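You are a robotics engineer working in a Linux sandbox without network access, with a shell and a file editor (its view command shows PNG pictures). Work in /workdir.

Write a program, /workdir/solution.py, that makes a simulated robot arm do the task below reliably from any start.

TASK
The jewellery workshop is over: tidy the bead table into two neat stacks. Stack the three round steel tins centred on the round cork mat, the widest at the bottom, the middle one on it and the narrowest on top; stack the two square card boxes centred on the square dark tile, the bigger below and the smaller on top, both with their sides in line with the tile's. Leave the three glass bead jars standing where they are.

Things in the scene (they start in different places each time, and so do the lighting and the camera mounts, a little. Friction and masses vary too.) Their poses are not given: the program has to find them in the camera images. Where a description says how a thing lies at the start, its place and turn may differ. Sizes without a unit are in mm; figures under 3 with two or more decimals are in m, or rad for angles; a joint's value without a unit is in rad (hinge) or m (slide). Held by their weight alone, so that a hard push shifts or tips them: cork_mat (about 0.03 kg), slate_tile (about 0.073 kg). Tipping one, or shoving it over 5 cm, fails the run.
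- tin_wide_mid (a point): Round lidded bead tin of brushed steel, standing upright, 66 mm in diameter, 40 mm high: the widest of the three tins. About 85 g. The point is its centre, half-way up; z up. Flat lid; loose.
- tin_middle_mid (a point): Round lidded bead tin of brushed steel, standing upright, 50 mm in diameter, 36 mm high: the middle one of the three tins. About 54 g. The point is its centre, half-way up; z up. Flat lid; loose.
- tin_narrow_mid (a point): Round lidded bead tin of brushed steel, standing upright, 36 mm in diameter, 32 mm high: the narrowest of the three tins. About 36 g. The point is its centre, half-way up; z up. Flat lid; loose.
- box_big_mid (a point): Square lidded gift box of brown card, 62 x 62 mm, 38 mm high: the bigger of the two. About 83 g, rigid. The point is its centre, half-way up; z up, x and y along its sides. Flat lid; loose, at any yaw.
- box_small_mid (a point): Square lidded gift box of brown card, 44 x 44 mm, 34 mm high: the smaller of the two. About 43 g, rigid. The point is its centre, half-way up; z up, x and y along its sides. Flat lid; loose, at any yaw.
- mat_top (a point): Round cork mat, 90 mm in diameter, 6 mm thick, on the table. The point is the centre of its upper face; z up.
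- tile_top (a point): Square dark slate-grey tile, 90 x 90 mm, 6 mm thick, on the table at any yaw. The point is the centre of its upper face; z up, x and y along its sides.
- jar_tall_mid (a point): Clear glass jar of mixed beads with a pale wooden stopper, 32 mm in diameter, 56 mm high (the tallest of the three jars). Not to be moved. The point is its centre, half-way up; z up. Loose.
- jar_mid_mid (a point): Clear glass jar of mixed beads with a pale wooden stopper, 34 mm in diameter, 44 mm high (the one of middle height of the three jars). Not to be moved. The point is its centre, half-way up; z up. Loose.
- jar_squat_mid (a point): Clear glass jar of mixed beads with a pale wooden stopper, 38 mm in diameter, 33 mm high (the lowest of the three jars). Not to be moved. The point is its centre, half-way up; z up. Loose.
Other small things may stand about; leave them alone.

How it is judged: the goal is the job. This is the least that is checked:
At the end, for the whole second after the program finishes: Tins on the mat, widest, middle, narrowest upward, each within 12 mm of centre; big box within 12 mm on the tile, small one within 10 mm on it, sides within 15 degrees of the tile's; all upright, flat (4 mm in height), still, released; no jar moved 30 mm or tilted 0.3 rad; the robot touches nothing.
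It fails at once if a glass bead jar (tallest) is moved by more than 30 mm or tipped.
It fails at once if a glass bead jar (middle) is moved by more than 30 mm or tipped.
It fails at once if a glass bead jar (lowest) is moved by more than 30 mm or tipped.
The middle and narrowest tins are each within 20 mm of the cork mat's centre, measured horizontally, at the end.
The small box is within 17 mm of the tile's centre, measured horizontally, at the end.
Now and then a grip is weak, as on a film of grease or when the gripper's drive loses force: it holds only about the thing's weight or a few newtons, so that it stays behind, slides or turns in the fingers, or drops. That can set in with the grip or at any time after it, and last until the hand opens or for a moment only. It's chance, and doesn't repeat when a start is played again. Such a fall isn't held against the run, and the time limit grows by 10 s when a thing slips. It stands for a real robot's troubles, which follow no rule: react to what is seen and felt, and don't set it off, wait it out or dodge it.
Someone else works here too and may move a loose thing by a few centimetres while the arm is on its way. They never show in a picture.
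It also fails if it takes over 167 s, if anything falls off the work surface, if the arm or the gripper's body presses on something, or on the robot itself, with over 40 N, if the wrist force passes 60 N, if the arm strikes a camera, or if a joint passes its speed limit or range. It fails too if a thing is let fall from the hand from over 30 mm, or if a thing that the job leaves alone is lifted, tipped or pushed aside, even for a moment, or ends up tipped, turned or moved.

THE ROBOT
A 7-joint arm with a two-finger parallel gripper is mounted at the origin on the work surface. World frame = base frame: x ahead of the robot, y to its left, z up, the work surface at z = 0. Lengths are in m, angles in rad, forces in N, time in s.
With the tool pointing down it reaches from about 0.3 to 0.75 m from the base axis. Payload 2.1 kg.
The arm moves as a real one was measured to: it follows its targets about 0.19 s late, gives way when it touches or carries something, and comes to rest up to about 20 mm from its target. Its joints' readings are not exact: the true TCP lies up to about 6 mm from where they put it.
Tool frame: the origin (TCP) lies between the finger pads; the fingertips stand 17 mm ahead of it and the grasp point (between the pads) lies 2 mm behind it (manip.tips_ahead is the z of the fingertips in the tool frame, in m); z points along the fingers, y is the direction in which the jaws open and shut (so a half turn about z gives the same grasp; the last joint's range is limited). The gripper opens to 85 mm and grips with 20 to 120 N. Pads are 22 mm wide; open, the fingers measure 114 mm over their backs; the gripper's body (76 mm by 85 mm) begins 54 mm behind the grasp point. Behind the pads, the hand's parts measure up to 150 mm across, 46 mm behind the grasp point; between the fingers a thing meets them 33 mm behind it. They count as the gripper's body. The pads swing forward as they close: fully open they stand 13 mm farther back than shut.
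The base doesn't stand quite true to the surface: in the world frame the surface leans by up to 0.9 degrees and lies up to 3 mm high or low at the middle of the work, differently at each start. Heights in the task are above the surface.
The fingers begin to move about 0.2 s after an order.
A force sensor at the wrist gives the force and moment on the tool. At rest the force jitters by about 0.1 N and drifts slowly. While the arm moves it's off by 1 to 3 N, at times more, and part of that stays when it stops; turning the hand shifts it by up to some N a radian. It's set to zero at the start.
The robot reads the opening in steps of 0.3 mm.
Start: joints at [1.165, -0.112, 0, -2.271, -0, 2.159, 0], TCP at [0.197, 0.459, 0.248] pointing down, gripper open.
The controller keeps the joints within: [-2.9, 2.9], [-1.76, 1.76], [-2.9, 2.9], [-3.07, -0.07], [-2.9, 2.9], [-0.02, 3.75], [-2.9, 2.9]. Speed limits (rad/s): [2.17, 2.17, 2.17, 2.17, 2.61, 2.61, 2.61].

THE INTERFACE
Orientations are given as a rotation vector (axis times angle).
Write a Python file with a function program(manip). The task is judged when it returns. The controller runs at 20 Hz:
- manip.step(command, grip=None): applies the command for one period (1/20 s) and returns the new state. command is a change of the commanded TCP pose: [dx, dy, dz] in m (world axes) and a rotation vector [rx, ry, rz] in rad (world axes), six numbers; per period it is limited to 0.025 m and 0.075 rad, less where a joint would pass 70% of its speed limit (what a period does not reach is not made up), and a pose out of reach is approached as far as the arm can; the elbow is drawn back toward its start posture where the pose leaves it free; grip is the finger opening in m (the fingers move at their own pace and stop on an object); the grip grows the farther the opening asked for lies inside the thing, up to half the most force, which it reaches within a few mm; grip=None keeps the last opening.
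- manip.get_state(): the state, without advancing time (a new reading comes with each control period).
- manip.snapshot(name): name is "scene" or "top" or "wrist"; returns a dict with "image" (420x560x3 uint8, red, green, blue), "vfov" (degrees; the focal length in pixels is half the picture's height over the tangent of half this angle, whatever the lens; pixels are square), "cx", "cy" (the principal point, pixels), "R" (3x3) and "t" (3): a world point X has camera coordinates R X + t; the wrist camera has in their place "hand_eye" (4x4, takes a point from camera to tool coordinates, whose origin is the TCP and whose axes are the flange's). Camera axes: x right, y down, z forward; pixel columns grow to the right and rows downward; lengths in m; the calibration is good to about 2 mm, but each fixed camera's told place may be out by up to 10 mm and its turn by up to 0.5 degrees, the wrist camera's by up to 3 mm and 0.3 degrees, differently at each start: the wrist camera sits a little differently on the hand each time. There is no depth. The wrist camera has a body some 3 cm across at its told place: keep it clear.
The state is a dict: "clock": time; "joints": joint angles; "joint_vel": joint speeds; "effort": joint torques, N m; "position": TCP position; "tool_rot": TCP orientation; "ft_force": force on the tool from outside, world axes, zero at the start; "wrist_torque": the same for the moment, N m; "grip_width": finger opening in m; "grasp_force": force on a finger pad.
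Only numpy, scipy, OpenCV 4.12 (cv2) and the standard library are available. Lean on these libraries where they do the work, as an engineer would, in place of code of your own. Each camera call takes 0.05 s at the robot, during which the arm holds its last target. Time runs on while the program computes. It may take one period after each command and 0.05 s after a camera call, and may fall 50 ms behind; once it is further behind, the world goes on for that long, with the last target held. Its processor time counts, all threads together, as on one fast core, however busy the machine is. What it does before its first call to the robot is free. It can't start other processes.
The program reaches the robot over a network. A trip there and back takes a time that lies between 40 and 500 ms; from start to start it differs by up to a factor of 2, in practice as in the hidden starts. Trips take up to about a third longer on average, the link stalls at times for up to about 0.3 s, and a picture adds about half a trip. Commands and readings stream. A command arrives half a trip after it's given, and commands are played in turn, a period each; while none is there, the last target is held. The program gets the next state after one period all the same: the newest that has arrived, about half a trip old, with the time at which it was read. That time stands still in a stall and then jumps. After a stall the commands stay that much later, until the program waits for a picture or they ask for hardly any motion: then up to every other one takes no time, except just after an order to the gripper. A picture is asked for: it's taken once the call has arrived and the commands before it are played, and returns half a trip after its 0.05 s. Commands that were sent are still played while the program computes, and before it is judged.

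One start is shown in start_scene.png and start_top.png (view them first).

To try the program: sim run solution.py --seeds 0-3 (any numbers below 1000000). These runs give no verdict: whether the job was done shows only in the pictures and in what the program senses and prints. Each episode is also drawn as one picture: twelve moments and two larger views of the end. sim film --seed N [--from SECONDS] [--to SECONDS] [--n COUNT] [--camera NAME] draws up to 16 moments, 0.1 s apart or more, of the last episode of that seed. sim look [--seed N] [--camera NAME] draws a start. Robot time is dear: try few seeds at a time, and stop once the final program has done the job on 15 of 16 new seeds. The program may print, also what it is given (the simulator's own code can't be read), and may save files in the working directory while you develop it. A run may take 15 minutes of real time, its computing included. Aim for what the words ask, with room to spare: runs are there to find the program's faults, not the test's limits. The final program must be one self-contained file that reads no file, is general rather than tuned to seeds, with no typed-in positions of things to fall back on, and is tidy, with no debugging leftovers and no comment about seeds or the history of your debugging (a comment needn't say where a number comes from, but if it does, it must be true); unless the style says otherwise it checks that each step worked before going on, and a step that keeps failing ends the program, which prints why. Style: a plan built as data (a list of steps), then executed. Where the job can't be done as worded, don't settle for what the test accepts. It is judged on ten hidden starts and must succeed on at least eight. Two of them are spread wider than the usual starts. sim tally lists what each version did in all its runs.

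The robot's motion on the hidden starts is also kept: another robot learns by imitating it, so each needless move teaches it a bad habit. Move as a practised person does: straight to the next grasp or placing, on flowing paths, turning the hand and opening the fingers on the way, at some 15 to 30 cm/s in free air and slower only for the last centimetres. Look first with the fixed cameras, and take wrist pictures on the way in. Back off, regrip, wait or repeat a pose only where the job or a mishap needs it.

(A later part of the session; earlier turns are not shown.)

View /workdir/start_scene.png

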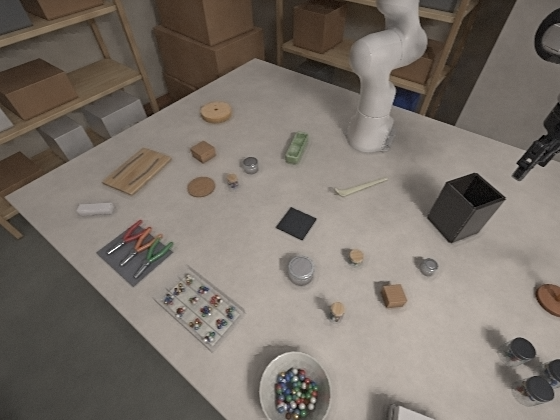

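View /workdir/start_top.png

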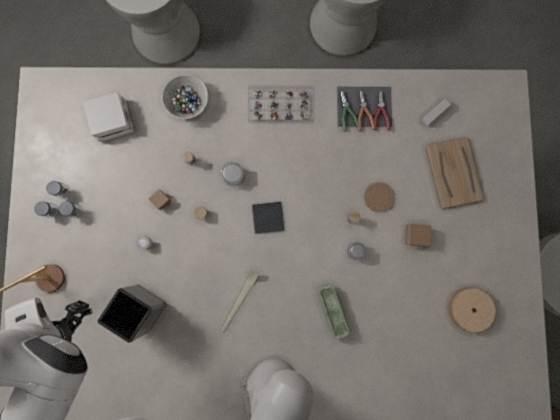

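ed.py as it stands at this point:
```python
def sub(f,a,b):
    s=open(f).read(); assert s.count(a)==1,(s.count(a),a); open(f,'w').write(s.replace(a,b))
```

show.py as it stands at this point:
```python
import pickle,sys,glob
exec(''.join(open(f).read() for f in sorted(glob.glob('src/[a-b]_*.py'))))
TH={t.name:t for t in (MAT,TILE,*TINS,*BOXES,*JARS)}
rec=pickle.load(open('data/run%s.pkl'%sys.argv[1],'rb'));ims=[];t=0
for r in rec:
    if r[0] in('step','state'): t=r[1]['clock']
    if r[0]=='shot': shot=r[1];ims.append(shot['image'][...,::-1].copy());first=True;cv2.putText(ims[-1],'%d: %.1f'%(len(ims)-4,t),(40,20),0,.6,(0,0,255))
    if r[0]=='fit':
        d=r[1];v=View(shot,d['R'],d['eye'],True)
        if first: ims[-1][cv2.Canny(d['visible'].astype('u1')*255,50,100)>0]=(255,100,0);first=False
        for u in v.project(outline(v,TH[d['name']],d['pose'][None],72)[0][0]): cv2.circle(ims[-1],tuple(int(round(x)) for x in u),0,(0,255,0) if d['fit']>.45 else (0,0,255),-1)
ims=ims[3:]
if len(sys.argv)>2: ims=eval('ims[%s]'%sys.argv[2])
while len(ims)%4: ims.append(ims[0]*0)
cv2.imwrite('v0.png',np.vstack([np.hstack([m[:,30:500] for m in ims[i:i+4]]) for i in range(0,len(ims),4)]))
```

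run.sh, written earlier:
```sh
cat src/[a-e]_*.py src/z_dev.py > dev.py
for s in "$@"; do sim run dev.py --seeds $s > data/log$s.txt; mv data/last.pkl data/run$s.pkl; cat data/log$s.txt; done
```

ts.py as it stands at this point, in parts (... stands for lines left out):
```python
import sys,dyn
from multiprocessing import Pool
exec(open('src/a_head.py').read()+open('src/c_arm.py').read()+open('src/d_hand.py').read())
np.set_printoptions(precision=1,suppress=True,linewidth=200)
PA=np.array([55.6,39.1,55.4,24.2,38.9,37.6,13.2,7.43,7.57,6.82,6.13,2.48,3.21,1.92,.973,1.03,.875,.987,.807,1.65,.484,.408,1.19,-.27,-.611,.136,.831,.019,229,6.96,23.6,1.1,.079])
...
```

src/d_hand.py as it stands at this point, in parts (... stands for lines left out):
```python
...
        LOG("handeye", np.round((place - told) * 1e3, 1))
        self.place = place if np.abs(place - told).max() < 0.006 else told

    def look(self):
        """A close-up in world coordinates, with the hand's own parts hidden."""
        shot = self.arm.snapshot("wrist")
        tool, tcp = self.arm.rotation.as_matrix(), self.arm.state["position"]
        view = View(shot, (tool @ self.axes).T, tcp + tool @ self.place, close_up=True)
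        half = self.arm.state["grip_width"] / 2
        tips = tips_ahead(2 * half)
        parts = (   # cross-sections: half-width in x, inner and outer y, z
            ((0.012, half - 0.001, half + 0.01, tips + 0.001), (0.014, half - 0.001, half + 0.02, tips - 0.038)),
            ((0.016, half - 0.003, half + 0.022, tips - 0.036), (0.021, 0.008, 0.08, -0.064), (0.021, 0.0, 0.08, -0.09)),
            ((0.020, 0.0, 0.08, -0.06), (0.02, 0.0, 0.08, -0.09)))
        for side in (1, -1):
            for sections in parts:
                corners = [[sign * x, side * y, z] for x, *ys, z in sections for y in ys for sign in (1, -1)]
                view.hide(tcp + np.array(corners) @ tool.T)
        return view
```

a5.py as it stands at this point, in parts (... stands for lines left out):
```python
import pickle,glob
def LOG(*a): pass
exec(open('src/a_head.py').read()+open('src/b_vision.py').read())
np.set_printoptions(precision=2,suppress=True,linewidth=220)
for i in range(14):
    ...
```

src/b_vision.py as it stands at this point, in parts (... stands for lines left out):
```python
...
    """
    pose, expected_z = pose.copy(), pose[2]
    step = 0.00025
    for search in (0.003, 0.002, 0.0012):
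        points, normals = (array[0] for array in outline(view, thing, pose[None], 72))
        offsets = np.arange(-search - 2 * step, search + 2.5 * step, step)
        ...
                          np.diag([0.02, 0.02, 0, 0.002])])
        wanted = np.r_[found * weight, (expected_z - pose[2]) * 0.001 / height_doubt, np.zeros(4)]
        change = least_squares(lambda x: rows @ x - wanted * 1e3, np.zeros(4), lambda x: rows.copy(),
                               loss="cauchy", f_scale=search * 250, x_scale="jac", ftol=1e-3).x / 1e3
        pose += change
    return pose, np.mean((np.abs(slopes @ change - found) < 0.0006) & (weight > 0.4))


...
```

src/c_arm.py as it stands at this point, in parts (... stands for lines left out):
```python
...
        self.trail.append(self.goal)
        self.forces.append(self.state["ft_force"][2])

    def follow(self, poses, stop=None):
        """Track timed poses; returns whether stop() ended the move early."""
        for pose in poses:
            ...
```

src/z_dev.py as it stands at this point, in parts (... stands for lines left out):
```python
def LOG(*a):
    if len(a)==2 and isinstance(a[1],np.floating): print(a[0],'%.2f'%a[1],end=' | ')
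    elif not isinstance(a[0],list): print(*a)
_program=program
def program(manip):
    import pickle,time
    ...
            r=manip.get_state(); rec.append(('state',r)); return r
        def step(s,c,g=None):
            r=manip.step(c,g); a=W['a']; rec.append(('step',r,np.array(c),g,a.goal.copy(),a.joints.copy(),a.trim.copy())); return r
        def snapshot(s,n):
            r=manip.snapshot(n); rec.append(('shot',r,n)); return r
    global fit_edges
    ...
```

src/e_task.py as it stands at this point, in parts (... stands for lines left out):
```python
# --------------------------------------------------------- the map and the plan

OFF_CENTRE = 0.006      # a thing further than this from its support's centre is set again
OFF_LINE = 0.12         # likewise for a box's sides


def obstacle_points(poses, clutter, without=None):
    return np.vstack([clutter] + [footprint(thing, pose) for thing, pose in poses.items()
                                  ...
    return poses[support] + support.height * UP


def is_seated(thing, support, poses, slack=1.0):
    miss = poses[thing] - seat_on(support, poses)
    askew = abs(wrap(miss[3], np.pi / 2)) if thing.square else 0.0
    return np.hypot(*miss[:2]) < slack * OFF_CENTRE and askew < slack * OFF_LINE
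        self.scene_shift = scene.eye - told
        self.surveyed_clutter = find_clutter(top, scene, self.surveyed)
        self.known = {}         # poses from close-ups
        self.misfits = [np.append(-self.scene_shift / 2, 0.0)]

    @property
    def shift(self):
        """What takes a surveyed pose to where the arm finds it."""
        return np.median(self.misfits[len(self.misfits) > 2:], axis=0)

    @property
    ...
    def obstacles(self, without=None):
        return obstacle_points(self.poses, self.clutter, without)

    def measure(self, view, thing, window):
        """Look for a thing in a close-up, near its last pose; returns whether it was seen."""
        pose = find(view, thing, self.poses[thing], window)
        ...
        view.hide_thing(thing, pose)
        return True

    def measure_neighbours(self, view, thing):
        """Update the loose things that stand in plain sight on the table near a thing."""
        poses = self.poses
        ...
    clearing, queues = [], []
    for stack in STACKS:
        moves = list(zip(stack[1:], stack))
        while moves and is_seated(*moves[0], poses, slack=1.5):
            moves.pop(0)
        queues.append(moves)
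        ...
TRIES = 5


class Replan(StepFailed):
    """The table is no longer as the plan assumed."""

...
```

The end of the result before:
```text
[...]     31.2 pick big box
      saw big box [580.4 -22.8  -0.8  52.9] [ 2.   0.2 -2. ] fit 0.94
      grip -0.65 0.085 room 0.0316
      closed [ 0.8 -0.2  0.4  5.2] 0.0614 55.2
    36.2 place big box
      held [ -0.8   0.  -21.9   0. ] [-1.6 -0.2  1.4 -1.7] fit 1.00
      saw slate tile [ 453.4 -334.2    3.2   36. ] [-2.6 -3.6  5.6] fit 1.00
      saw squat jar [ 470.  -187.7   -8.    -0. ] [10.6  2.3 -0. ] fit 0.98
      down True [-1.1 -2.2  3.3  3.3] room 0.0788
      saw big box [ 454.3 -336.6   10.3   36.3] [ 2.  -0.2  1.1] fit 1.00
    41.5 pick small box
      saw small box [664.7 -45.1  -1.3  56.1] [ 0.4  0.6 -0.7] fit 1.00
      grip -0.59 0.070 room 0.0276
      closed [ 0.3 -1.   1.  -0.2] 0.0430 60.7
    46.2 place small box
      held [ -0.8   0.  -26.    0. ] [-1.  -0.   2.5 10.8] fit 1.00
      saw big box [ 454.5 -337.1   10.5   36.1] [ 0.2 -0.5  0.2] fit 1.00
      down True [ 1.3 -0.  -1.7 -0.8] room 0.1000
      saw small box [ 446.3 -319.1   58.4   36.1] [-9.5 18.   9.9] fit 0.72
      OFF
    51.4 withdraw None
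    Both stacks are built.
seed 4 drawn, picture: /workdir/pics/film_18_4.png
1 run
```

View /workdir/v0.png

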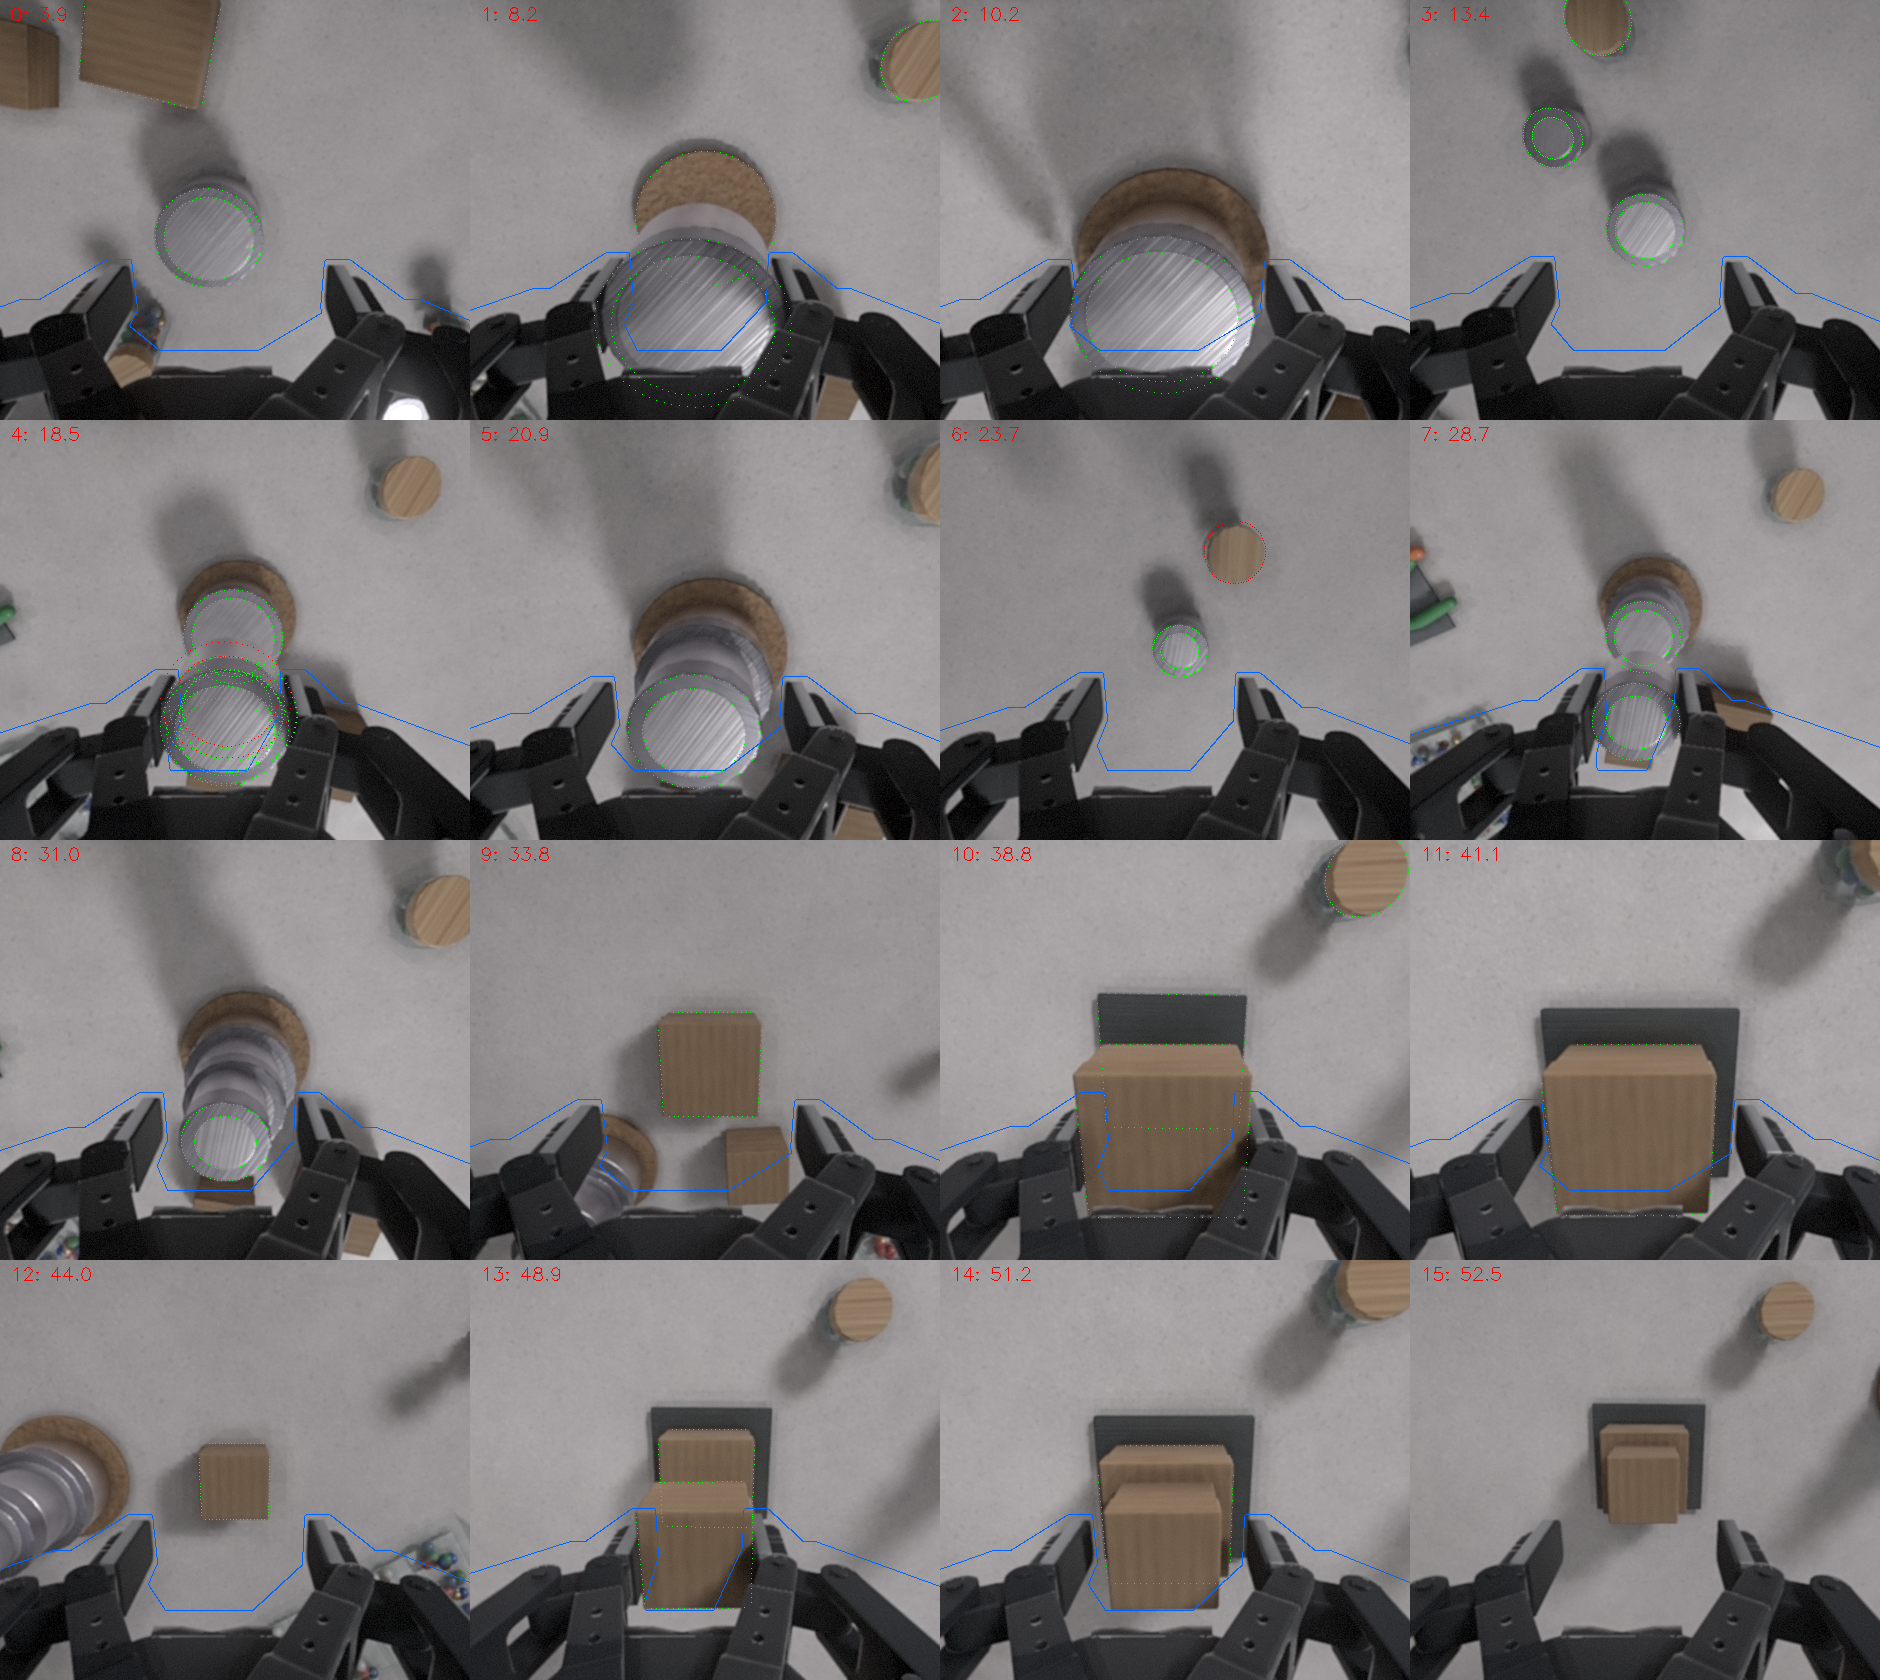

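```bash
cd /workdir; python3 - <<'E'
from ed import sub
f='src/d_hand.py'
s=open(f).read()
a=s.index("    def look(self):")
s=s[:a]+'''    def look(self):
        """A close-up in world coordinates, with the palm and the finger links hidden."""
        shot = self.arm.snapshot("wrist")
        tool, tcp = self.arm.rotation.as_matrix(), self.arm.state["position"]
        view = View(shot, (tool @ self.axes).T, tcp + tool @ self.place, close_up=True)
        half = self.arm.state["grip_width"] / 2
        knuckles = tips_ahead(2 * half) - 0.038
        self.hide(view, (0.015, half, half + 0.022, knuckles), (0.019, 0.016, 0.08, -0.066),
                  (0.019, 0.016, 0.08, -0.09))
        self.hide(view, (0.02, 0.0, 0.08, -0.063), (0.02, 0.0, 0.08, -0.09))
        return view

    def hide_pads(self, view):
        """The pads hide what is beyond them, but not the lid of a thing between them."""
        half = self.arm.state["grip_width"] / 2
        tips = tips_ahead(2 * half)
        self.hide(view, (0.012, half - 0.001, half + 0.01, tips + 0.001),
                  (0.014, half - 0.001, half + 0.02, tips - 0.038))

    def hide(self, view, *sections):
        """Hide a pair of parts, given by cross-sections: half-width in x, inner y, outer y, z."""
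        for side in (1, -1):
            corners = [[sign * x, side * y, z] for x, *ys, z in sections for y in ys for sign in (1, -1)]
            view.hide(self.arm.state["position"] + self.arm.rotation.apply(corners))


'''
open(f,'w').write(s)

f='src/b_vision.py'
sub(f,"for search in (0.003, 0.002, 0.0012):","for search, tolerance in ((0.003, 0.8), (0.0015, 0.4), (0.0025, 0.25)):")
sub(f,"f_scale=search * 250","f_scale=tolerance")
sub(f,"< 0.0006) & (weight > 0.4))","< 0.0007) & (weight > 0.3))")

f='src/c_arm.py'
s=open(f).read()
a=s.index("    def follow(");b=s.index("    def snapshot")
s=s[:a]+'''    def follow(self, poses, force, abort=None):
        """Track timed poses; returns whether the hand met the given upward force.

        The hand stops at once on meeting it, and slows to a halt once abort() holds.
        """
        for index, (pose, limit) in enumerate(zip(poses, np.broadcast_to(force, len(poses)))):
            self.track(pose)
            if self.pressure > limit:
                self.track(np.r_[pose[:2], self.pose[2], pose[3]], correct=False, jump=True)
                return True
            if abort and abort():
                ahead = np.minimum(index + np.cumsum(np.linspace(0.9, 0, 8)), len(poses) - 1)
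                return self.follow(CubicSpline(np.arange(len(poses)), poses)(ahead), limit)
        return False

'''+s[b:]
open(f,'w').write(s)

f='src/e_task.py'
s=open(f).read()
a=s.index("    def measure(self");b=s.index("    def measure_neighbours")
s=s[:a]+'''    def rest_heights(self, thing, pose, margin):
        """Heights of the surfaces on which a thing near pose may stand, the table's first."""
        return [self.shift[2]] + sorted(
            at[2] + other.height for other, at in self.poses.items()
            if other is not thing and other not in JARS
            and distance(at, pose) < other.width / 2 + margin)

    def lose(self, thing, pose):
        """Note that a thing has left the fingers at about this pose."""
        self.known[thing] = np.r_[pose[:2], self.rest_heights(thing, pose, 0.0)[-1], pose[3]]
        self.lost.add(thing)

    def measure(self, view, thing, window):
        """Look for a thing in a close-up, near its last pose; returns whether it was seen."""
        last = self.poses[thing]
        heights = self.rest_heights(thing, last, window) if thing in self.lost else [last[2]]
        guesses = [find(view, thing, np.r_[last[:2], z, last[3]], window) for z in heights]
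        guesses = [guess for guess in guesses if guess is not None]
        if thing in JARS:
            fits = [(guess, 1.0) for guess in guesses]
        else:
            fits = [fit_edges(view, thing, guess, 0.004) for guess in guesses + [last]]
        pose, fit = max(fits, key=lambda found: found[1], default=(last, 0.0))
        LOG("  saw", thing.name, np.round(pose * [1e3, 1e3, 1e3, 57.3], 1), np.round((pose - last)[:3] * 1e3, 1), "fit", np.round([f[1] for f in fits], 2))
        if fit < GOOD_FIT[thing.colour]:
            return False
        if thing not in self.known and thing not in JARS:
            misfit = (pose - self.surveyed[thing]) * [1, 1, 1, 0]
            if distance(misfit, self.shift) < 0.02:
                self.misfits.append(misfit)
        self.known[thing] = pose
        self.lost.discard(thing)
        view.hide_thing(thing, pose)
        return True

'''+s[b:]
s=s.replace("        self.misfits = [","        self.lost = set()\n        self.misfits = [")
s=s.replace("self.misfits[len(self.misfits) > 2:]","self.misfits[1:] or self.misfits")
s=s.replace("OFF_LINE = 0.12 ","GOOD_FIT = {\"steel\": 0.42, \"brown\": 0.6, \"dark\": 0.6}    # share of the edges that must be seen\nOFF_LINE = 0.12 ")
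a=s.index("class Replan")
s=s[:a]+'''class Regrasp(StepFailed):
    """The thing has to be picked up again."""


class Replan(StepFailed):
    """The table is no longer as the plan assumed."""


class Worker:
    """Carries out the plan's steps; each raises StepFailed unless it has worked."""

    def __init__(self, manip):
        self.arm = Arm(manip)
        self.table = Table(self.arm)
        self.camera = WristCamera(self.arm)
        self.held = None
        self.in_hand = None     # the held thing's pose relative to the hand

    def held_pose(self):
        hand = self.arm.pose
        return hand + np.r_[turned(self.in_hand[:2], hand[3]), self.in_hand[2:]]

    def set_held_pose(self, pose):
        hand = self.arm.pose
        offset = pose - hand
        self.in_hand = np.r_[turned(offset[:2], -hand[3]), offset[2], wrap(offset[3], np.pi / 2)]

    def grip_lost(self):
        """Whether the fingers have closed past their thing; the map notes where that was."""
        if self.held and self.arm.state["grip_width"] < self.held.width - 0.008:
            if self.held not in self.table.lost:
                self.table.lose(self.held, self.held_pose())
            return True
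        return False

    def check_grip(self):
        if self.grip_lost():
            thing, self.held = self.held, None
            raise Regrasp(f"the {thing.name} slipped from the fingers")

    def fly(self, goal, opening=None):
        """Arch over to goal, setting the fingers once they are clear of what they held."""
        arm, start = self.arm, self.arm.goal
        width = self.held.width if self.held else max(arm.opening, opening or 0)
        path = flight(start, goal, width, self.table.obstacles(self.held), self.held)

        def on_the_way():
            if opening and arm.goal[2] > min(start[2] + 0.04, goal[2] - 0.005):
                arm.opening = opening
            return self.grip_lost()

        bumped = arm.follow(timed(path), BUMP, on_the_way)
        self.check_grip()
        if bumped:
            raise StepFailed("the hand met something on its way")

    def measure_in_hand(self, view, thing):
        """Correct the pose of the thing between the fingers; returns whether it was seen."""
        expected, best = self.held_pose(), GOOD_FIT[thing.colour]
        for slide, sink in sorted(product((0, 0.005, -0.005, 0.01, -0.01), (0, 0.008, 0.016)),
                                  key=np.linalg.norm):
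            guess = expected + np.r_[turned(np.array([slide, 0]), expected[3]), -sink, 0]
            pose, fit = fit_edges(view, thing, guess, 0.002)
            if fit > best:
                LOG("  held", slide, sink, np.round(self.in_hand * 1e3, 1), np.round(np.r_[turned((pose - expected)[:2], -expected[3]), (pose - expected)[2:]] * 1e3, 1), "fit %.2f" % fit)
                self.set_held_pose(pose)
                best = fit + 0.05
            if best > GOOD_FIT[thing.colour] + 0.25:
                break
        return best > GOOD_FIT[thing.colour]

    def look(self):
        """A close-up of the table; a held thing is measured in the fingers, then hidden."""
        view = self.camera.look()
        self.check_grip()
        if self.held:
            if not self.measure_in_hand(view, self.held):
                LOG("  HELD UNSEEN")
            view.hide_thing(self.held, self.held_pose())
        self.camera.hide_pads(view)
        return view

    def locate(self, thing):
        """Measure a thing that should be below the hand, and its neighbours."""
        table = self.table
        view = self.look()
        if not table.measure(view, thing, 1.5 * MOVED if thing in table.lost else MOVED):
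            # From higher up and further on, the camera sees past the fingers.
            hand = self.arm.goal
            self.fly(hand + np.r_[turned(np.array([0.05, 0]), hand[3]), 0.06, 0])
            view = self.look()
            if not table.measure(view, thing, 2 * MOVED):
                table.search(thing)
                raise StepFailed(f"the {thing.name} is not standing where it was expected")
        table.measure_neighbours(view, thing)

    def grip_at(self, thing, pose):
        return choose_grip(thing, pose, self.table.obstacles(thing), self.arm.goal[3])

    def pick(self, step):
        arm, table, thing = self.arm, self.table, step.thing
        grip = self.grip_at(thing, table.poses[thing])
        goal = grasp_pose(thing, table.poses[thing], grip.yaw)
        for _ in range(2):
            self.fly(goal + LOOK_ABOVE_GRASP * UP, grip.opening)
            self.locate(thing)
            grip = self.grip_at(thing, table.poses[thing])
            expected, goal = goal, grasp_pose(thing, table.poses[thing], grip.yaw)
            if distance(goal, expected) < MOVED and abs(goal[2] - expected[2]) < 0.02:
                break
        LOG("  grip", "%.2f %.3f room %.4f" % (grip.yaw, grip.opening, grip.room))
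        if grip.room < -0.002:
            raise Replan(f"there is no room for the fingers beside the {thing.name}")

        arm.opening = grip.opening
        path = descent(arm.goal, goal, 0.05)
        if arm.follow(timed(path, np.interp(path[:, 2] - goal[2], [0.015, 0.05], [0.08, 0.2])), KNOCK):
            raise StepFailed(f"the fingers met something on the way to the {thing.name}")

        arm.opening = thing.width - 0.012
        arm.follow([goal] * 3, KNOCK)
        arm.stay(1.0, lambda: arm.state["grasp_force"] > 15)
        LOG("  closed", np.round((arm.pose - goal) * 1e3, 1), "%.4f %.1f" % (arm.state["grip_width"], arm.state["grasp_force"]))
        if not arm.stay(0.3, lambda: abs(arm.state["grip_width"] - thing.width) < 0.004):
            arm.opening = grip.opening
            arm.stay(1.5, lambda: arm.state["grip_width"] > grip.opening - 0.004)
            raise StepFailed(f"the fingers did not close squarely on the {thing.name}")
        self.held = thing
        self.set_held_pose(table.poses[thing])
        self.in_hand[[1, 3]] = 0.0      # the jaws centre and square it

    def seat(self, step):
        """Where the thing is to stand: on its support, leaning to the centre of the stack's base."""
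        if not step.support:
            return self.table.surveyed[step.thing] + self.table.shift
        poses = self.table.poses
        seat = seat_on(step.support, poses)
        base = poses[TILE if step.thing.square else MAT]
        return seat + np.r_[np.clip((base - seat)[:2] / 2, -0.002, 0.002), 0, 0]

    def hand_over(self, seat, yaw):
        """The hand pose that puts the held thing on seat."""
        return np.r_[seat[:2] - turned(self.in_hand[:2], yaw), seat[2] - self.in_hand[2], yaw]

    def place(self, step):
        arm, table, thing, support = self.arm, self.table, step.thing, step.support
        seat = self.seat(step)
        self.fly(self.hand_over(seat, self.grip_at(thing, seat).yaw) + LOOK_ABOVE_SEAT * UP)
        if support:
            self.locate(support)
            if support in SUPPORT and not is_seated(support, table.poses, SLACK):
                self.place(Step("place", thing))
                raise Replan(f"the {support.name} has been moved off centre")

        seat = self.seat(step)
        grip = self.grip_at(thing, seat)
        goal = self.hand_over(seat, grip.yaw)
        path = descent(arm.goal, goal - 0.012 * UP, 0.04)
        poses = timed(path, np.interp(path[:, 2] - goal[2], [0.004, 0.035], [0.03, 0.18]))
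        touched = arm.follow(poses, np.where(poses[:, 2] > goal[2] + 0.004, KNOCK, TOUCH), self.grip_lost)
        LOG("  down", touched, np.round((arm.pose - goal) * 1e3, 1), "room %.4f" % grip.room)
        self.check_grip()
        if touched and arm.pose[2] > goal[2] + 0.022:
            raise StepFailed(f"the {thing.name} met something on the way down")

        arm.opening = grip.opening
        if not arm.stay(2.0, lambda: arm.state["grip_width"] > thing.width + 0.001):
            raise StepFailed("the fingers did not open")
        self.held = None
        if not self.measure_in_hand(self.camera.look(), thing):
            table.lose(thing, self.held_pose())
            self.fly(arm.goal + LOOK_ABOVE_GRASP * UP)
            if not table.measure(self.look(), thing, MOVED):
                raise Regrasp(f"the {thing.name} is not standing where it was put")
        else:
            pose = self.held_pose()
            table.known[thing] = np.r_[pose[:2], seat[2], pose[3]]
        LOG("  RESULT", np.round((table.poses[thing] - table.poses[support or thing])[:2] * 1e3, 1))
        if support and not is_seated(thing, table.poses):
            raise Regrasp(f"the {thing.name} stands off centre")

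    def withdraw(self, step):
        self.fly(self.arm.goal + LOOK_ABOVE_GRASP * UP)


def execute(worker, plan):
    """Run the steps in turn, mending the plan after a mishap."""
    failures = Counter()
    while plan:
        step = plan[0]
        LOG("%.1f" % worker.arm.state["clock"], step.action, step.thing and step.thing.name)
        try:
            getattr(worker, step.action)(step)
            plan = plan[1:]
        except StepFailed as failure:
            failures[step] += 1
            if failures[step] == TRIES:
                raise StepFailed(f"a {step.action} step failed {TRIES} times; {failure}") from failure
            print(f"Trying again: {failure}.")
            if isinstance(failure, Regrasp):
                plan = [Step("pick", step.thing)] + plan
            elif isinstance(failure, Replan):
                plan = make_plan(worker.table, worker.arm.goal)


def program(manip):
    cv2.setNumThreads(1)
    try:
        worker = Worker(manip)
        execute(worker, make_plan(worker.table, worker.arm.goal))
        print("Both stacks are built.")
    except StepFailed as failure:
        print(f"Stopped: {failure}.")
'''
s=s.replace('''def is_seated(thing, support, poses, slack=1.0):
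    miss = poses[thing] - seat_on(support, poses)''','''def is_seated(thing, poses, slack=1.0):
    miss = poses[thing] - seat_on(SUPPORT[thing], poses)''').replace("is_seated(*moves[0], poses, slack=1.5)","is_seated(moves[0][0], poses, SLACK)")
s=s.replace("TRIES = 5","TOUCH, KNOCK, BUMP = 2.0, 5.0, 10.0     # forces that stop a slow, a brisk and a fast move\nTRIES = 5").replace("likewise for a box's sides\n","likewise for a box's sides\nSLACK = 1.5             # on both, once the hand has left and sees the thing from elsewhere\n")
open(f,'w').write(s)
sub('src/a_head.py',"*BOXES))\n","*BOXES))\nSUPPORT = {upper: lower for stack in STACKS for lower, upper in zip(stack, stack[1:])}\n")
sub('src/c_arm.py','''        for _ in range(round(seconds / PERIOD)):
            self.track(self.goal, correct=False)
            if until():
                return True
        return False''','''        for _ in range(round(seconds / PERIOD)):
            if until():
                break
            self.track(self.goal, correct=False)
        return until()''')
sub('src/z_dev.py',"_program=program","np.set_printoptions(suppress=True)\n_program=program")
E
bash run.sh 1 2 5; python3 show.py 2 :16
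```

View /workdir/v0.png

```text
seed 1: ran (49.15 s, 0.57 s of it while the program computed)
  peaks (forces smoothed over 0.04 s; joint_speed as a share of its limit): {'wrist_N': 8.34, 'joint_speed': 0.38}
  printed:
    slate tile 0.99 | cork mat 0.88 | big box 0.81 | small box 0.83 | jar 0.85 | jar 0.80 | jar 0.76 | lid 0.69 | lid 0.69 | lid 0.60 | nextlid 0.33 | handeye [-1.  -2.3  1.6]
    1.0 pick big box
      saw big box [598.1 318.5  -3.2   2.8] [  6.7 -10.3  -3.2] fit [1.   0.71]
      grip 1.62 0.085 room 0.1000
      closed [-0.8 -0.1  0.7  4.7] 0.0610 65.7
    5.8 place big box
      held 0 0 [  0.    0.  -22.2   0. ] [ 0.5 -0.1  1.1 -2.6] fit 0.94
      saw slate tile [ 462.  -132.9    0.    71.1] [-4.1 -5.9  3.3] fit [1.   0.78]
      saw wide tin [ 436.2 -241.8   -3.1   -0. ] [-5.8 -3.3 -1.5] fit [0.7  0.58]
      down True [ 1.2 -0.4 -1.3 -3. ] room 0.0661
      held 0 0 [  0.5  -0.1 -21.1  -2.6] [-0.3  0.2 -0.  -4. ] fit 1.00
      RESULT [2.1 0.4]
    10.8 pick wide tin
      saw wide tin [ 438.4 -241.5   -3.     0. ] [2.3 0.3 0.1] fit [0.67 0.69]
      saw middle tin [ 494.5 -327.    -2.9   -0. ] [-0.5 -3.   0.2] fit [0.69 0.69]
      grip 1.24 0.085 room 0.0248
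      closed [ 0.4 -0.2  1.1  0.7] 0.0646 66.0
    14.5 place wide tin
      held 0 0 [  0.1   0.  -21.6   0. ] [ 0.6 -0.   3.7 -0. ] fit 0.68
      saw cork mat [661.3 -71.9  -2.3   0. ] [4.6 4.2 0.7] fit [0.89 0.95]
      down True [0.5 2.5 0.2 1.5] room 0.0510
      held 0 0 [  0.7  -0.  -18.   -0. ] [ 1.9 -0.3 -1.4  0. ] fit 0.59
      RESULT [1.5 2.9]
    18.8 pick small box
      saw small box [406.1 249.7  -2.7  28.7] [2.6 9.6 0.3] fit [0.99 0.97]
      saw middle jar [449.3 182.6  -2.8   0. ] [2. 6. 0.] fit [1.]
      grip 2.07 0.070 room 0.0488
      closed [ 1.1 -0.5  0.5  3. ] 0.0433 34.5
    23.6 place small box
      held 0 0 [  1.    0.  -25.5   0. ] [-0.2 -0.1  1.6  5.5] fit 0.85
      saw big box [ 464.2 -135.3    6.5   70.6] [ 0.  -2.7  0.5] fit [1. 1.]
      down True [-0.3 -0.2 -1.5 -0.7] room 0.1000
      held 0 0 [  0.8  -0.1 -23.9   5.5] [ 0.9 -1.1 -3.1  0.1] fit 0.68
      held 0.005 0 [  1.7  -1.1 -27.    5.7] [ 0.5 -0.6 -1.4  5.7] fit 0.88
      RESULT [1.6 2.9]
    29.0 pick middle tin
      saw middle tin [ 494.  -322.    -6.4   -0. ] [-0.5  4.9 -3.4] fit [0.62 0.63]
      grip 1.23 0.076 room 0.0795
      closed [0.4 0.2 0.7 6. ] 0.0485 61.7
    32.8 place middle tin
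      held 0 0 [ -0.3   0.  -24.7   0. ] [-0.8 -0.7  4.4 -0. ] fit 0.69
      saw wide tin [663.3 -70.    2.2  71.1] [ 0.5 -1.  -1.5] fit [0.32 0.71]
      down True [ 0.5  2.  -0.6  0.8] room 0.0710
      held 0 0 [ -1.1  -0.7 -20.3  -0. ] [ 0.9  0.3 -0.   0. ] fit 0.67
      RESULT [-0.3  0.3]
    37.4 pick narrow tin
      saw narrow tin [536.4  93.8  -8.    0. ] [ 2.6  3.3 -5.2] fit [0.73 0.72]
      saw middle jar [451.3 184.6  -2.8   0. ] [2. 2. 0.] fit [1.]
      grip 0.71 0.062 room 0.0318
      closed [0.6 0.8 0.7 0.2] 0.0342 58.4
    41.5 place narrow tin
      held 0 0 [ -1.    0.  -26.8   0. ] [ 1.7 -1.2 -0.8  0. ] fit 0.67
      saw middle tin [665.4 -70.3  35.2  70.6] [ 2.4 -0.6 -7. ] fit [0.67 0.72]
      down True [-0.  -1.6  1.6 -1.7] room 0.1000
      held 0 0 [  0.7  -1.2 -27.5   0. ] [-0.7 -0.7 -0.4  0. ] fit 0.84
      RESULT [-1.2 -1.8]
    45.7 withdraw None
    Both stacks are built.
seed 1 drawn, picture: /workdir/pics/film_19_1.png
1 run
seed 2: ran (50.84 s, 0.33 s of it while the program computed)
  peaks (forces smoothed over 0.04 s; joint_speed as a share of its limit): {'wrist_N': 9.83, 'joint_speed': 0.52}; upsets: ['tin_wide was moved 19 mm at 2.9 s']
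  printed:
    slate tile 1.00 | cork mat 0.91 | big box 0.85 | small box 0.81 | jar 0.93 | jar 0.88 | jar 0.81 | lid 0.75 | lid 0.52 | lid 0.45 | nextlid 0.32 | handeye [-2.1  0.3  0.8]
    1.1 pick big box
      saw big box [651.4 191.8   0.   71.4] [-0.9 -7.7  0. ] fit [1.   0.72]
      saw wide tin [563.5 220.6  -3.9   0. ] [17.1 -5.2 -4. ] fit [0.74 0.16]
      saw tall jar [619.2 109.9  -2.    0. ] [-8.5  0.5  0. ] fit [1.]
      grip -0.33 0.080 room 0.0086
      closed [-0.7 -0.2 -0.6  0.4] 0.0610 65.1
    7.7 place big box
      held 0 0 [  0.6   0.  -20.9   0. ] [-0.7 -0.2 -0.3 -6.4] fit 0.94
      saw slate tile [427.2 239.5  -1.3  14.5] [-7.7  3.8  0.7] fit [1.   0.93]
      saw middle jar [356.7 323.3  -1.3   0. ] [3.5 6.  0. ] fit [1.]
      down True [ 2.1  0.9  1.8 -4.2] room 0.0266
      held 0 0 [ -0.1  -0.2 -21.2  -6.4] [-0.   0.   0.2  3.8] fit 1.00
      RESULT [3.5 1.4]
    12.2 pick small box
      saw small box [556.8  21.4  -3.4   0. ] [ 0.6  0.1 -2.1] fit [1. 1.]
      grip 0.00 0.070 room 0.0277
      closed [-0.  -0.4  0.3  2.3] 0.0430 60.7
    16.4 place small box
      held 0 0 [  0.    0.  -25.3   0. ] [ -0.9  -0.4   2.4 -10.4] fit 0.81
      saw big box [430.9 240.7   8.4  14. ] [ 0.2 -0.2  3.7] fit [1. 1.]
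      saw middle jar [354.7 322.8  -1.3   0. ] [-2.  -0.5  0. ] fit [1.]
      down True [-0.3  0.5 -2.1  2. ] room 0.1000
      held 0 0 [ -0.9  -0.4 -22.9 -10.4] [ 0.1  1.4 -0.4  5.6] fit 0.83
      RESULT [0.1 0.6]
    21.4 pick wide tin
      saw wide tin [565.2 216.9  -0.6  -0. ] [ 1.8 -3.6  3.3] fit [0.9  0.28]
      saw tall jar [621.2 108.9  -2.    0. ] [ 2. -1.  0.] fit [1.]
      grip 0.24 0.085 room 0.0368
      closed [-0.5  0.5 -0.2  0.2] 0.0649 53.4
    24.9 place wide tin
      held 0 0 [  0.3   0.  -20.3   0. ] [ 0.  -0.1  0.9  0. ] fit 0.88
      saw cork mat [ 403.9 -206.8   -4.7   -0. ] [-1.1 -1.1 -2.4] fit [0.98 0.98]
      saw middle tin [ 360.3 -342.5   -8.4    0. ] [-14.4   4.2  -5.1] fit [0.41 0.29]
      down True [ 0.3 -1.  -0.1 -4.1] room 0.0475
      held 0 0 [  0.3  -0.1 -19.4   0. ] [-0.   0.   0.3 -0. ] fit 0.84
      RESULT [ 2.5 -0.8]
    30.2 pick middle tin
      saw middle tin [ 367.7 -362.2   -8.7   -0. ] [ -7.  -15.4  -5.3] fit [0.81 0.15]
      grip 0.24 0.076 room 0.0530
      closed [ 0.3 -0.  -0.6 -0.2] 0.0485 62.5
    34.2 place middle tin
      held 0 0 [ -0.3   0.  -23.4   0. ] [ 0.5 -0.1  2.2  0. ] fit 0.91
      saw wide tin [ 405.8 -209.1    2.    -0. ] [-0.6 -1.5  0.7] fit [0.9  0.86]
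      down True [-0.1  1.4 -1.   3.1] room 0.0810
      held 0 0 [  0.2  -0.1 -21.2   0. ] [ 0.2  0.4  0.3 -0. ] fit 0.88
      RESULT [0.9 0.9]
    38.7 pick narrow tin
      saw narrow tin [ 566.2 -312.9  -11.3    0. ] [ -0.6 -10.6  -7.6] fit [0.83 0.21]
      grip 0.24 0.062 room 0.0857
      closed [ 0.8  0.8  1.5 -0.9] 0.0342 59.6
    42.7 place narrow tin
      held 0 0 [ -1.    0.  -27.5   0. ] [-6.1  1.1  6.3  0. ] fit 0.45
      held 0.005 0 [ -7.    1.1 -21.2   0. ] [ 0.3 -0.3  5.3 -0. ] fit 0.94
      saw middle tin [ 405.9 -208.4   40.9   14.1] [-0.7 -0.2 -1.1] fit [0.76 0.79]
      down True [ 0.7 -1.7 -1.5  5.3] room 0.0909
      held 0 0 [ -0.7  -0.3 -22.2  -0. ] [-0.3 -0.1  0.3 -0. ] fit 0.88
      RESULT [ 1.1 -1.9]
    47.4 withdraw None
    Both stacks are built.
seed 2 drawn, picture: /workdir/pics/film_20_2.png
1 run
seed 5: ran (74.31 s, 0.61 s of it while the program computed)
  peaks (forces smoothed over 0.04 s; joint_speed as a share of its limit): {'wrist_N': 8.6, 'joint_speed': 0.49}
  printed:
    slate tile 1.00 | cork mat 0.89 | big box 0.82 | small box 0.85 | jar 0.89 | jar 0.74 | jar 0.76 | lid 0.68 | lid 0.67 | lid 0.62 | nextlid 0.37 | handeye [ 2.3  0.5 -0.3]
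    0.9 pick wide tin
      saw wide tin [572.9 317.3  -1.6   0. ] [ 6.1  2.5 -1.6] fit [0.89 0.39]
      saw squat jar [452.3 257.8  -1.6   0. ] [-8.5  3.5  0. ] fit [1.]
      grip 1.17 0.085 room 0.0706
      closed [0.1 0.2 1.4 7.1] 0.0646 66.1
    5.4 place wide tin
      held 0 0 [ -0.3   0.  -21.9   0. ] [ 0.7 -0.4  2.9  0. ] fit 0.60
      saw cork mat [ 525.2 -143.2   -2.5    0. ] [-3.3 -4.5 -0.9] fit [0.98 0.98]
      down True [ 0.   0.1 -3.2 -0.3] room 0.0599
      held 0 0 [  0.4  -0.4 -18.9   0. ] [-0.8  0.1  0.4 -0. ] fit 0.79
      RESULT [0.3 0.6]
    10.3 pick middle tin
      saw middle tin [389.  329.3  -1.    0. ] [-4.8  1.8  1. ] fit [0.81 0.29]
      saw squat jar [455.8 255.8  -1.6   0. ] [ 3.5 -2.   0. ] fit [1.]
      grip 1.43 0.076 room 0.0316
      closed [ 0.8 -0.2  0.1  1.2] 0.0485 61.8
    15.2 place middle tin
      held 0 0 [  0.1   0.  -24.2   0. ] [ 1.7 -0.6  0.8 -0. ] fit 0.62
      saw wide tin [ 525.3 -144.5   -1.2   -0. ] [-0.1 -1.8 -4.7] fit [0.87 0.85]
      saw narrow tin [ 673.2 -105.8  -16.4   -0. ] [ 11.1  -2.6 -14.9] fit [0.65 0.31]
      saw tall jar [ 450.4 -260.    -2.1    0. ] [-3. -6.  0.] fit [1.]
      down True [-1.4 -0.9  1.1 -2.4] room 0.0987
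      held 0 0 [  1.8  -0.6 -23.3  -0. ] [-1.4  0.4  0.3 -0. ] fit 0.70
      RESULT [-0.3  0.7]
    20.2 pick big box
      saw big box [ 550.6 -403.6   -8.5   10.4] [-0.2 -6.6 -6.5] fit [0.97 0.99]
      grip -1.39 0.085 room 0.0354
      closed [-0.6 -0.6 -1.5 -2.2] 0.0610 64.9
    25.9 place big box
      held 0 0 [ -0.5   0.  -20.    0. ] [-0.6  0.2  3.1  1.4] fit 1.00
      saw slate tile [ 660.  -254.1    3.8   30.4] [-1.6 -2.8  6.3] fit [1. 1.]
      saw narrow tin [ 662.5 -107.8   -5.    -0. ] [-10.7  -2.   11.4] fit [0.82 0.45]
      down True [ 0.2  0.1 -8.1 -2.5] room 0.0176
      held 0 0 [ -1.1   0.2 -17.    1.4] [ -0.2   0.3   0.4 -10.3] fit 1.00
      RESULT [ 0.2 -0.2]
    30.0 pick narrow tin
      saw narrow tin [ 662.  -112.5   -9.8   -0. ] [-0.5 -4.7 -4.8] fit [0.67 0.67]
      grip -1.04 0.062 room 0.0431
      closed [-0.3  0.7  1.8 -4. ] 0.0342 59.6
    33.7 place narrow tin
      held 0 0 [  0.7   0.  -27.8   0. ] [ 0.9 -0.4  2.   0. ] fit 0.83
      saw middle tin [ 525.5 -149.2   38.5    0. ] [ 0.5 -5.4 -0.3] fit [0.63 0.38]
      saw narrow tin [ 660.7 -113.    -9.7   -0. ] [-1.3 -0.6  0.1] fit [0.]
      saw tall jar [ 452.4 -258.5   -2.1    0. ] [2.  1.5 0. ] fit [1.]
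      down True [ 0.5  0.1 -1.4 -0.2] room 0.1000
      held 0 0 [  1.6  -0.4 -25.8   0. ] [ 0.1 -0.   0.   0. ] fit 0.85
      RESULT [1.2 1.7]
    37.9 pick small box
      saw small box [413.7 186.   -0.7  11.7] [-2.1  4.5  1.3] fit [1. 1.]
      saw squat jar [457.8 256.3  -1.6   0. ] [2.  0.5 0. ] fit [1.]
      grip -1.37 0.070 room 0.0283
      closed [ 2.1 -0.6  0.8  1.9] 0.0430 60.7
    42.2 place small box
      held 0 0 [ -1.    0.  -25.8   0. ] [  0.3  -0.    0.3 -12.2] fit 0.68
      held 0.01 0 [ -0.8  -0.  -25.5 -12.2] [14.6 -0.3 -0.2 -7.6] fit 0.91
      saw big box [ 660.2 -254.2    4.2   30. ] [-0.   0.1 -5.6] fit [0.9 0.9]
      down True [-0.4  0.4 -3.1  2.3] room 0.0288
      held 0 0 [ 13.6  -0.3 -26.   -7.6] [-1.7  0.7  1.6 -4.3] fit 0.73
      held -0.005 0.008 [ 11.9   0.4 -24.4 -11.8] [-20.4   2.3   7.5   2.3] fit 0.92
      RESULT [-8.6 18.9]
    Trying again: the small box stands off centre.
    47.5 pick small box
      saw small box [ 652.1 -232.8   67.8  -60.1] [ 0.5  2.4 25.6] fit [0.93]
      saw small box [ 651.4 -230.8   77.2  -59.9] [-0.7  2.   9.4] fit [0.74 0.75]
      grip -1.04 0.070 room 0.0431
      closed [-0.4  0.3  0.3 -1. ] 0.0320 0.0
    Trying again: the fingers did not close squarely on the small box.
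    53.1 pick small box
      saw small box [ 651.6 -230.9   78.9   30.1] [ 0.2 -0.1  1.7] fit [0.75 0.75]
      grip -1.05 0.070 room 0.0450
      closed [-0.5 -0.1  0.5  3.3] 0.0320 0.0
    Trying again: the fingers did not close squarely on the small box.
    58.0 pick small box
      saw small box [ 651.8 -230.8   79.3   30.1] [0.2 0.1 0.4] fit [0.75 0.75]
      grip -1.05 0.070 room 0.0457
      closed [-0.6 -0.3  0.7  0.8] 0.0320 0.0
    Trying again: the fingers did not close squarely on the small box.
    62.8 pick small box
      saw small box [ 651.9 -230.6   79.5   30.2] [0.1 0.2 0.2] fit [0.75 0.75]
      grip -1.04 0.070 room 0.0463
      closed [-0.5 -0.1  0.7 -0.5] 0.0320 0.0
    Trying again: the fingers did not close squarely on the small box.
    67.5 pick small box
      saw small box [ 651.9 -230.5   79.9   30.2] [-0.   0.2  0.4] fit [0.75 0.75]
      grip -1.04 0.070 room 0.0470
      closed [-0.6 -0.3  0.8 -0.9] 0.0320 0.0
    Stopped: a pick step failed 5 times; the fingers did not close squarely on the small box.
seed 5 drawn, picture: /workdir/pics/film_21_5.png
1 run
```

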